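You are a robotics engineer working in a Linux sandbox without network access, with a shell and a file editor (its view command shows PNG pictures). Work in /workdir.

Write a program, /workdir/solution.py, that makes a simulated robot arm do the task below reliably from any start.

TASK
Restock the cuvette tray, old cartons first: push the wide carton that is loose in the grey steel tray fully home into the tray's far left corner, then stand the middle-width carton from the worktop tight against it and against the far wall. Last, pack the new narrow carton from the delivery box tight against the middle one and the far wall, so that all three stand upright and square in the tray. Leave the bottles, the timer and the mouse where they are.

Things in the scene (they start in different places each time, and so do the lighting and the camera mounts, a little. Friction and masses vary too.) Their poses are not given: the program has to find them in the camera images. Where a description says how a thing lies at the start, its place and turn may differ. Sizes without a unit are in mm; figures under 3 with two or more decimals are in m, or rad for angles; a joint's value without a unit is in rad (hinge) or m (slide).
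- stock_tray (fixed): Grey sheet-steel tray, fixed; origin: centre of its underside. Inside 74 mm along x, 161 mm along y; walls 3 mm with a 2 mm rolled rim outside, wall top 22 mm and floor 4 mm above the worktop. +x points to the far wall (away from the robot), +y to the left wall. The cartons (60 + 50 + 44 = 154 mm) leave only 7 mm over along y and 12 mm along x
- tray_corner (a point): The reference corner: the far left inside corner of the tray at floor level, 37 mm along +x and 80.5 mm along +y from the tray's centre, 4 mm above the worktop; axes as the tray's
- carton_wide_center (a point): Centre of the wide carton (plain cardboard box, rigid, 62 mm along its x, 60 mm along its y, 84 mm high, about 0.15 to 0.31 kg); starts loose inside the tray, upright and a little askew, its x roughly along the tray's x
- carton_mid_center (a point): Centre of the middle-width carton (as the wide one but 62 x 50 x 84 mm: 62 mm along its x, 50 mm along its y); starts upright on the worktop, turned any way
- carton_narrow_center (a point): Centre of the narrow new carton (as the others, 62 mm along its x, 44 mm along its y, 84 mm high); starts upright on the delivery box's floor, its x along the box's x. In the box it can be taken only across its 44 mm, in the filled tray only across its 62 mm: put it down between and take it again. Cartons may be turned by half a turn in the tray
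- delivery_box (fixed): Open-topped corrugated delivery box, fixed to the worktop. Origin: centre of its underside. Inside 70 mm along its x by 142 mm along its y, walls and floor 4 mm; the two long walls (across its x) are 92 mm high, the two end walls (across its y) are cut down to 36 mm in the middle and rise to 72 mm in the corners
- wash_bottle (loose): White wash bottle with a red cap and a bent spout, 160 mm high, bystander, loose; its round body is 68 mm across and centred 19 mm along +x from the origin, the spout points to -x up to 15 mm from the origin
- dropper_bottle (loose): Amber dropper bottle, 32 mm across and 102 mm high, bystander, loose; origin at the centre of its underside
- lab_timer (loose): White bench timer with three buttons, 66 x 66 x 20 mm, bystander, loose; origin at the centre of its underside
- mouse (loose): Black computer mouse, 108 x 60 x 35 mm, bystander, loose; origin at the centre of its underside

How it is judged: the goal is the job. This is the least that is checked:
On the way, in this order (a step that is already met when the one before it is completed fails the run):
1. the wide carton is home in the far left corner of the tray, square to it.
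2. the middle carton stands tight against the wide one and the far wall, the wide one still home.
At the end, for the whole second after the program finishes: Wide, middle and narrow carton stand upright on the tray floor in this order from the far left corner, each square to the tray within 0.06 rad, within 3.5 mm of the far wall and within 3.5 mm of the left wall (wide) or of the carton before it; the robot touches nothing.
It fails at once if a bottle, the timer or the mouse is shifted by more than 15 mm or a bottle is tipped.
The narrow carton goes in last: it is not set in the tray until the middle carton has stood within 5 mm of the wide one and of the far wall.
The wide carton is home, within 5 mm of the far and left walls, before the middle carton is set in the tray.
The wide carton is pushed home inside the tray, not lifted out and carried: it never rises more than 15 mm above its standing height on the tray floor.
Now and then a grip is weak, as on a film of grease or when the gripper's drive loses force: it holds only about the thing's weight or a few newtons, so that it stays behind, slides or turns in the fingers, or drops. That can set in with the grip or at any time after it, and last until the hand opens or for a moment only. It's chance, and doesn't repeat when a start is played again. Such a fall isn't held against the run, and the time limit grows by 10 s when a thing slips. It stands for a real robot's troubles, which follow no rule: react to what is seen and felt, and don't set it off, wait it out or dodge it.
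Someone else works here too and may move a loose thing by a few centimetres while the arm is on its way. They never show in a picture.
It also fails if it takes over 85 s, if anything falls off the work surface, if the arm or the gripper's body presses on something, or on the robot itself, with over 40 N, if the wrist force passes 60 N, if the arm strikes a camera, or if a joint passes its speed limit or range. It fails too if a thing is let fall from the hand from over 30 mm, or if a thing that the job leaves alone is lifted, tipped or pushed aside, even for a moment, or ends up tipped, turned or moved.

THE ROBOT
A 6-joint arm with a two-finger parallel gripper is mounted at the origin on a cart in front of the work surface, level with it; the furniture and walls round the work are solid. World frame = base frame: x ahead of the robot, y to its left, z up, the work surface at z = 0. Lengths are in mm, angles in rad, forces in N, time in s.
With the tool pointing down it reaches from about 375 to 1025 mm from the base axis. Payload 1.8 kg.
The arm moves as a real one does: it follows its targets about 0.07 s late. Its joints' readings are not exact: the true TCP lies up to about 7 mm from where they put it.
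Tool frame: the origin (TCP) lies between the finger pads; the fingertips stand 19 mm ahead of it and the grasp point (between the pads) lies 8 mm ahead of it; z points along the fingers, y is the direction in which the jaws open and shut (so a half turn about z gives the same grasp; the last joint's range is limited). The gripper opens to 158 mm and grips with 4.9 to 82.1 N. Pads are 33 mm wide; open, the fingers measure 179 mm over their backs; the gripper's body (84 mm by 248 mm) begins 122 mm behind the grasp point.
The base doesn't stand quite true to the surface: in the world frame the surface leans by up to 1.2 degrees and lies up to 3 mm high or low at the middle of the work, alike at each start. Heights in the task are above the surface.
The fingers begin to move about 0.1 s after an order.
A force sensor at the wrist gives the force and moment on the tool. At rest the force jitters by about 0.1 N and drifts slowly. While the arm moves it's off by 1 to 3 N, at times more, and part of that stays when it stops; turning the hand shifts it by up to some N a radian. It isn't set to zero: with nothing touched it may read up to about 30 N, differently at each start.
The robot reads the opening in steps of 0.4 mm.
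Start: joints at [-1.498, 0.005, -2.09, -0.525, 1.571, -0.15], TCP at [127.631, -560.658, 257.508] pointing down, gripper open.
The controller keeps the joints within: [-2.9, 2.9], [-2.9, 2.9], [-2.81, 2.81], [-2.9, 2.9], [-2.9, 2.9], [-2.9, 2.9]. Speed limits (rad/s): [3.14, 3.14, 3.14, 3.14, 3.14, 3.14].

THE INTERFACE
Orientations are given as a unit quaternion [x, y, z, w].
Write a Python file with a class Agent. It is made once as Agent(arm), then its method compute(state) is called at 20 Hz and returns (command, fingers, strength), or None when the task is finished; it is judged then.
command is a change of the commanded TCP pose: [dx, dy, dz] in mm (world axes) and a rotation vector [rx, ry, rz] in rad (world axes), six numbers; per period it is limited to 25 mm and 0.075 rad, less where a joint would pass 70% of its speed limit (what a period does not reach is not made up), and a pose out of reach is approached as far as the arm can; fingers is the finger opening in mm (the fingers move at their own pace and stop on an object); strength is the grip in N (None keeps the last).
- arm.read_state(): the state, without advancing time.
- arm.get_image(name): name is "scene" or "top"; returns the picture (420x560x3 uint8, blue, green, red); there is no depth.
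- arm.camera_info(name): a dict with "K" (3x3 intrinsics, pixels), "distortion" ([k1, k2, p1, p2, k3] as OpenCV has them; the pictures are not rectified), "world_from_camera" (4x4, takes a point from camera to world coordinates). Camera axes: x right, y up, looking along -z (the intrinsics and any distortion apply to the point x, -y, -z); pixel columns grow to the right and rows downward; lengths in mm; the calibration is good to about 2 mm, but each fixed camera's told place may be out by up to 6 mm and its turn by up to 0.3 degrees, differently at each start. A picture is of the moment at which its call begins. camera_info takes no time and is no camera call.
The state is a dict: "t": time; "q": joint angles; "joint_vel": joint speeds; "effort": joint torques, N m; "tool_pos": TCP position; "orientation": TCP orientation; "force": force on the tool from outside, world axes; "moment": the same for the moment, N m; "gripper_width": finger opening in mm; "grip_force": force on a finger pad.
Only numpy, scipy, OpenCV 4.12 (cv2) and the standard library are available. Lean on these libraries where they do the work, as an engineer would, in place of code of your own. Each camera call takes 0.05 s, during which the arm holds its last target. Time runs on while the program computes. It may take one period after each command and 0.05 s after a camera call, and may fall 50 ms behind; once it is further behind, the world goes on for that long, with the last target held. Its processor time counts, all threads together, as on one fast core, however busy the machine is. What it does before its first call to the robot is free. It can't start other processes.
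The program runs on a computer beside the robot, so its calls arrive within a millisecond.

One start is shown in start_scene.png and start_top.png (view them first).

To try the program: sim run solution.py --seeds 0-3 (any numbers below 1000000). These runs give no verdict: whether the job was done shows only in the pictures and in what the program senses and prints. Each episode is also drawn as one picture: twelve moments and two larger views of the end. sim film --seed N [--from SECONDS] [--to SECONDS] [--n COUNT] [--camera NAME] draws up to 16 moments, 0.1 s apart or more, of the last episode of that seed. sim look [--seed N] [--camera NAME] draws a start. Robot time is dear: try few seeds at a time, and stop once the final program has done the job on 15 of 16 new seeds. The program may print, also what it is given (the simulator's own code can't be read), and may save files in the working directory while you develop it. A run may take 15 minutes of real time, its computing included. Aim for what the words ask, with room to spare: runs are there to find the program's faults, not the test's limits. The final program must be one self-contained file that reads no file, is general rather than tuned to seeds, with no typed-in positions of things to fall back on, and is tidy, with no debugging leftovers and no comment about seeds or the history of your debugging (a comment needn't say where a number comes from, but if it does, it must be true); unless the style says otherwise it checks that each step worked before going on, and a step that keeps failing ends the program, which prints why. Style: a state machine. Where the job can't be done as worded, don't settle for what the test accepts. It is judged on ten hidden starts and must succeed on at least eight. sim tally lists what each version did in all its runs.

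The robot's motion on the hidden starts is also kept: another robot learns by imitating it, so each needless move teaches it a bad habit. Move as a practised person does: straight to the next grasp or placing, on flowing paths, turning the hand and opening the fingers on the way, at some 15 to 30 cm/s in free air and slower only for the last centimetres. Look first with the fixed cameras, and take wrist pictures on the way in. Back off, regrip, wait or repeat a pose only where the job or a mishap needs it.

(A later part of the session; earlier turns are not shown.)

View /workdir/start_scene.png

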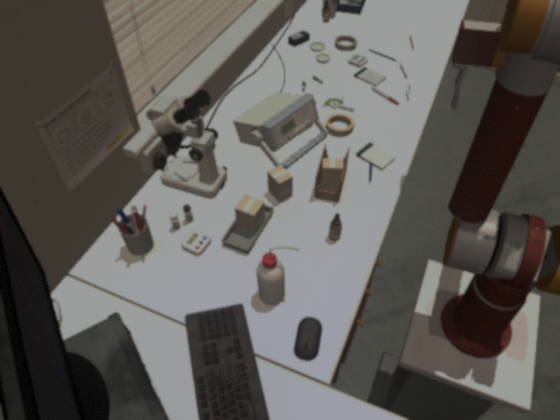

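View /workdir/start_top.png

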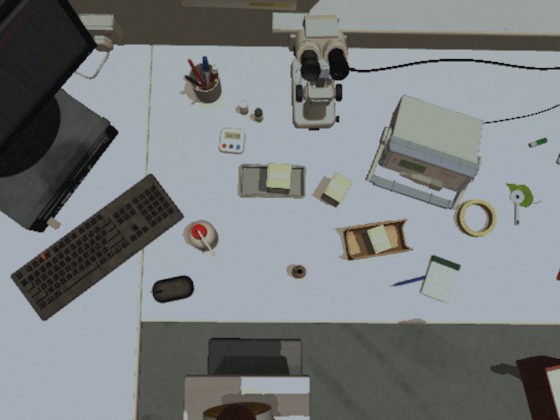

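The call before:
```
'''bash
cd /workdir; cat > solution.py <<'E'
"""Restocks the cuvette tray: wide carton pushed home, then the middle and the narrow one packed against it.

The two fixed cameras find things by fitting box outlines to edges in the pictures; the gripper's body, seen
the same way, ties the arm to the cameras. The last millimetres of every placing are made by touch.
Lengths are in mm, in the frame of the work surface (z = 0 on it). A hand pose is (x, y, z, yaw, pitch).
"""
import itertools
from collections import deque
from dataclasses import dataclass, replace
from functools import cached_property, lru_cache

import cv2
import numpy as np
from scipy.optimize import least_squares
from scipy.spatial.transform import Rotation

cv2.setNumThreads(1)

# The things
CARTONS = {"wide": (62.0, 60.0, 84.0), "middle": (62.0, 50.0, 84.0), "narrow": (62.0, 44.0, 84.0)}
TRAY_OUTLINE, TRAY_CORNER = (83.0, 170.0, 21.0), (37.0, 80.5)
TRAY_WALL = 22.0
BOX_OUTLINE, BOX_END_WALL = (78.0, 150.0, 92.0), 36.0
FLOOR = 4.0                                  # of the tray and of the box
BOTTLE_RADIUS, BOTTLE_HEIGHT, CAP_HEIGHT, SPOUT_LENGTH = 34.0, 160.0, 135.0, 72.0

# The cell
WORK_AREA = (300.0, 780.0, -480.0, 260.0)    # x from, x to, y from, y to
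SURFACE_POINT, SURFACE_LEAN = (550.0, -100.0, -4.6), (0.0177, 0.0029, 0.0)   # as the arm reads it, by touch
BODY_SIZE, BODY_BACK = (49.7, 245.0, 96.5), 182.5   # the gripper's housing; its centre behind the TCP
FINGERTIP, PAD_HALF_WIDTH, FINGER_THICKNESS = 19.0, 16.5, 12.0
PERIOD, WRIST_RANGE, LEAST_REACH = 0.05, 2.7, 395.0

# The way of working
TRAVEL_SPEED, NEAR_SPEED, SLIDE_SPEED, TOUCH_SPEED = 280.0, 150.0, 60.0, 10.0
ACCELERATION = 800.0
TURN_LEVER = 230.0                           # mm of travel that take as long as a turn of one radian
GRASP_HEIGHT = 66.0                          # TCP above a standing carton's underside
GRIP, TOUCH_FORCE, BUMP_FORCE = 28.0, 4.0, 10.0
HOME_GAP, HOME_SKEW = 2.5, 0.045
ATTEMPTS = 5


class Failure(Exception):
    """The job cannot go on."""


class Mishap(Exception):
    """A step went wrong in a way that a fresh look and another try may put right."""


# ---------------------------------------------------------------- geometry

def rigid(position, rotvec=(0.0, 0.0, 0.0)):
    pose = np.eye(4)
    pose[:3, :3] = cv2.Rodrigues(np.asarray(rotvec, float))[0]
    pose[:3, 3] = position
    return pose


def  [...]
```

View /workdir/z.png

```text
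0 0.92 0.002 0.014 [0.5  0.7  0.56 0.49 0.46] [556. -12.] [158.   184.88 172.  ] [  1.5  -12.51]
1 0.94 0.002 0.014 [0.5  0.48 0.51 0.59 0.43] [580.  40.] [258.   243.88 172.  ] [0.16 9.02]
2 1.08 0.014 0.002 [0.52 0.66 0.54 0.58 0.42] [ 544. -220.] [158.   182.29 172.  ] [0.31 5.57]
3 0.97 0.014 0.002 [0.57 0.71 0.52 0.59 0.48] [ 644. -112.] [172.   189.41 172.  ] [-0.01  3.01]
4 0.96 0.002 0.013 [0.56 0.69 0.53 0.68 0.48] [ 616. -164.] [125.   184.69 172.  ] [0.05 8.56]
5 0.93 0.014 0.002 [0.59 0.69 0.6  0.66 0.56] [ 500. -144.] [125.   184.69 172.  ] [-0.39 13.76]
6 1.09 0.002 0.014 [0.48 0.67 0.58 0.61 0.53] [536. -96.] [158.   184.88 172.  ] [ 0.52 12.31]
7 0.97 0.002 0.014 [0.58 0.67 0.54 0.59 0.54] [ 588. -188.] [191.   200.44 172.  ] [-0.69 -0.97]
8 1.01 0.014 0.002 [0.6  0.71 0.55 0.6  0.5 ] [ 436. -104.] [125.   175.97 172.  ] [-0.77 -8.51]
9 1.00 0.015 0.002 [0.3  0.61 0.55 0.6  0.54] [ 536. -192.] [ 91.   161.31 172.  ] [0.16 8.64]
10 0.99 0.013 0.002 [0.4  0.53 0.5  0.56 0.45] [ 572. -168.] [223.   232.03 172.  ] [-0.48  7.46]
11 0.98 0.015 0.002 [0.48 0.68 0.43 0.53 0.46] [596. -92.] [ 91.   196.31 176.  ] [ 0.18 -4.94]
12 0.99 0.014 0.002 [0.52 0.69 0.54 0.63 0.57] [ 540. -256.] [ 91.   195.06 172.  ] [-0.58 -7.99]
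13 1.03 0.014 0.002 [0.57 0.7  0.52 0.57 0.5 ] [ 432. -204.] [158.   184.88 172.  ] [-0.13 -9.89]
14 1.01 0.015 0.002 [0.48 0.45 0.45 0.59 0.48] [ 640. -104.] [172.  194.5 172. ] [0.07 7.04]
15 0.99 0.014 0.002 [0.55 0.63 0.6  0.58 0.53] [544.  80.] [125.   184.69 172.  ] [-0.41 12.04]
/workdir/solution.py:595: RuntimeWarning: overflow encountered in scalar add
  return self.grid.read(heights, points).max(axis=-1) + hang + 12.0
```

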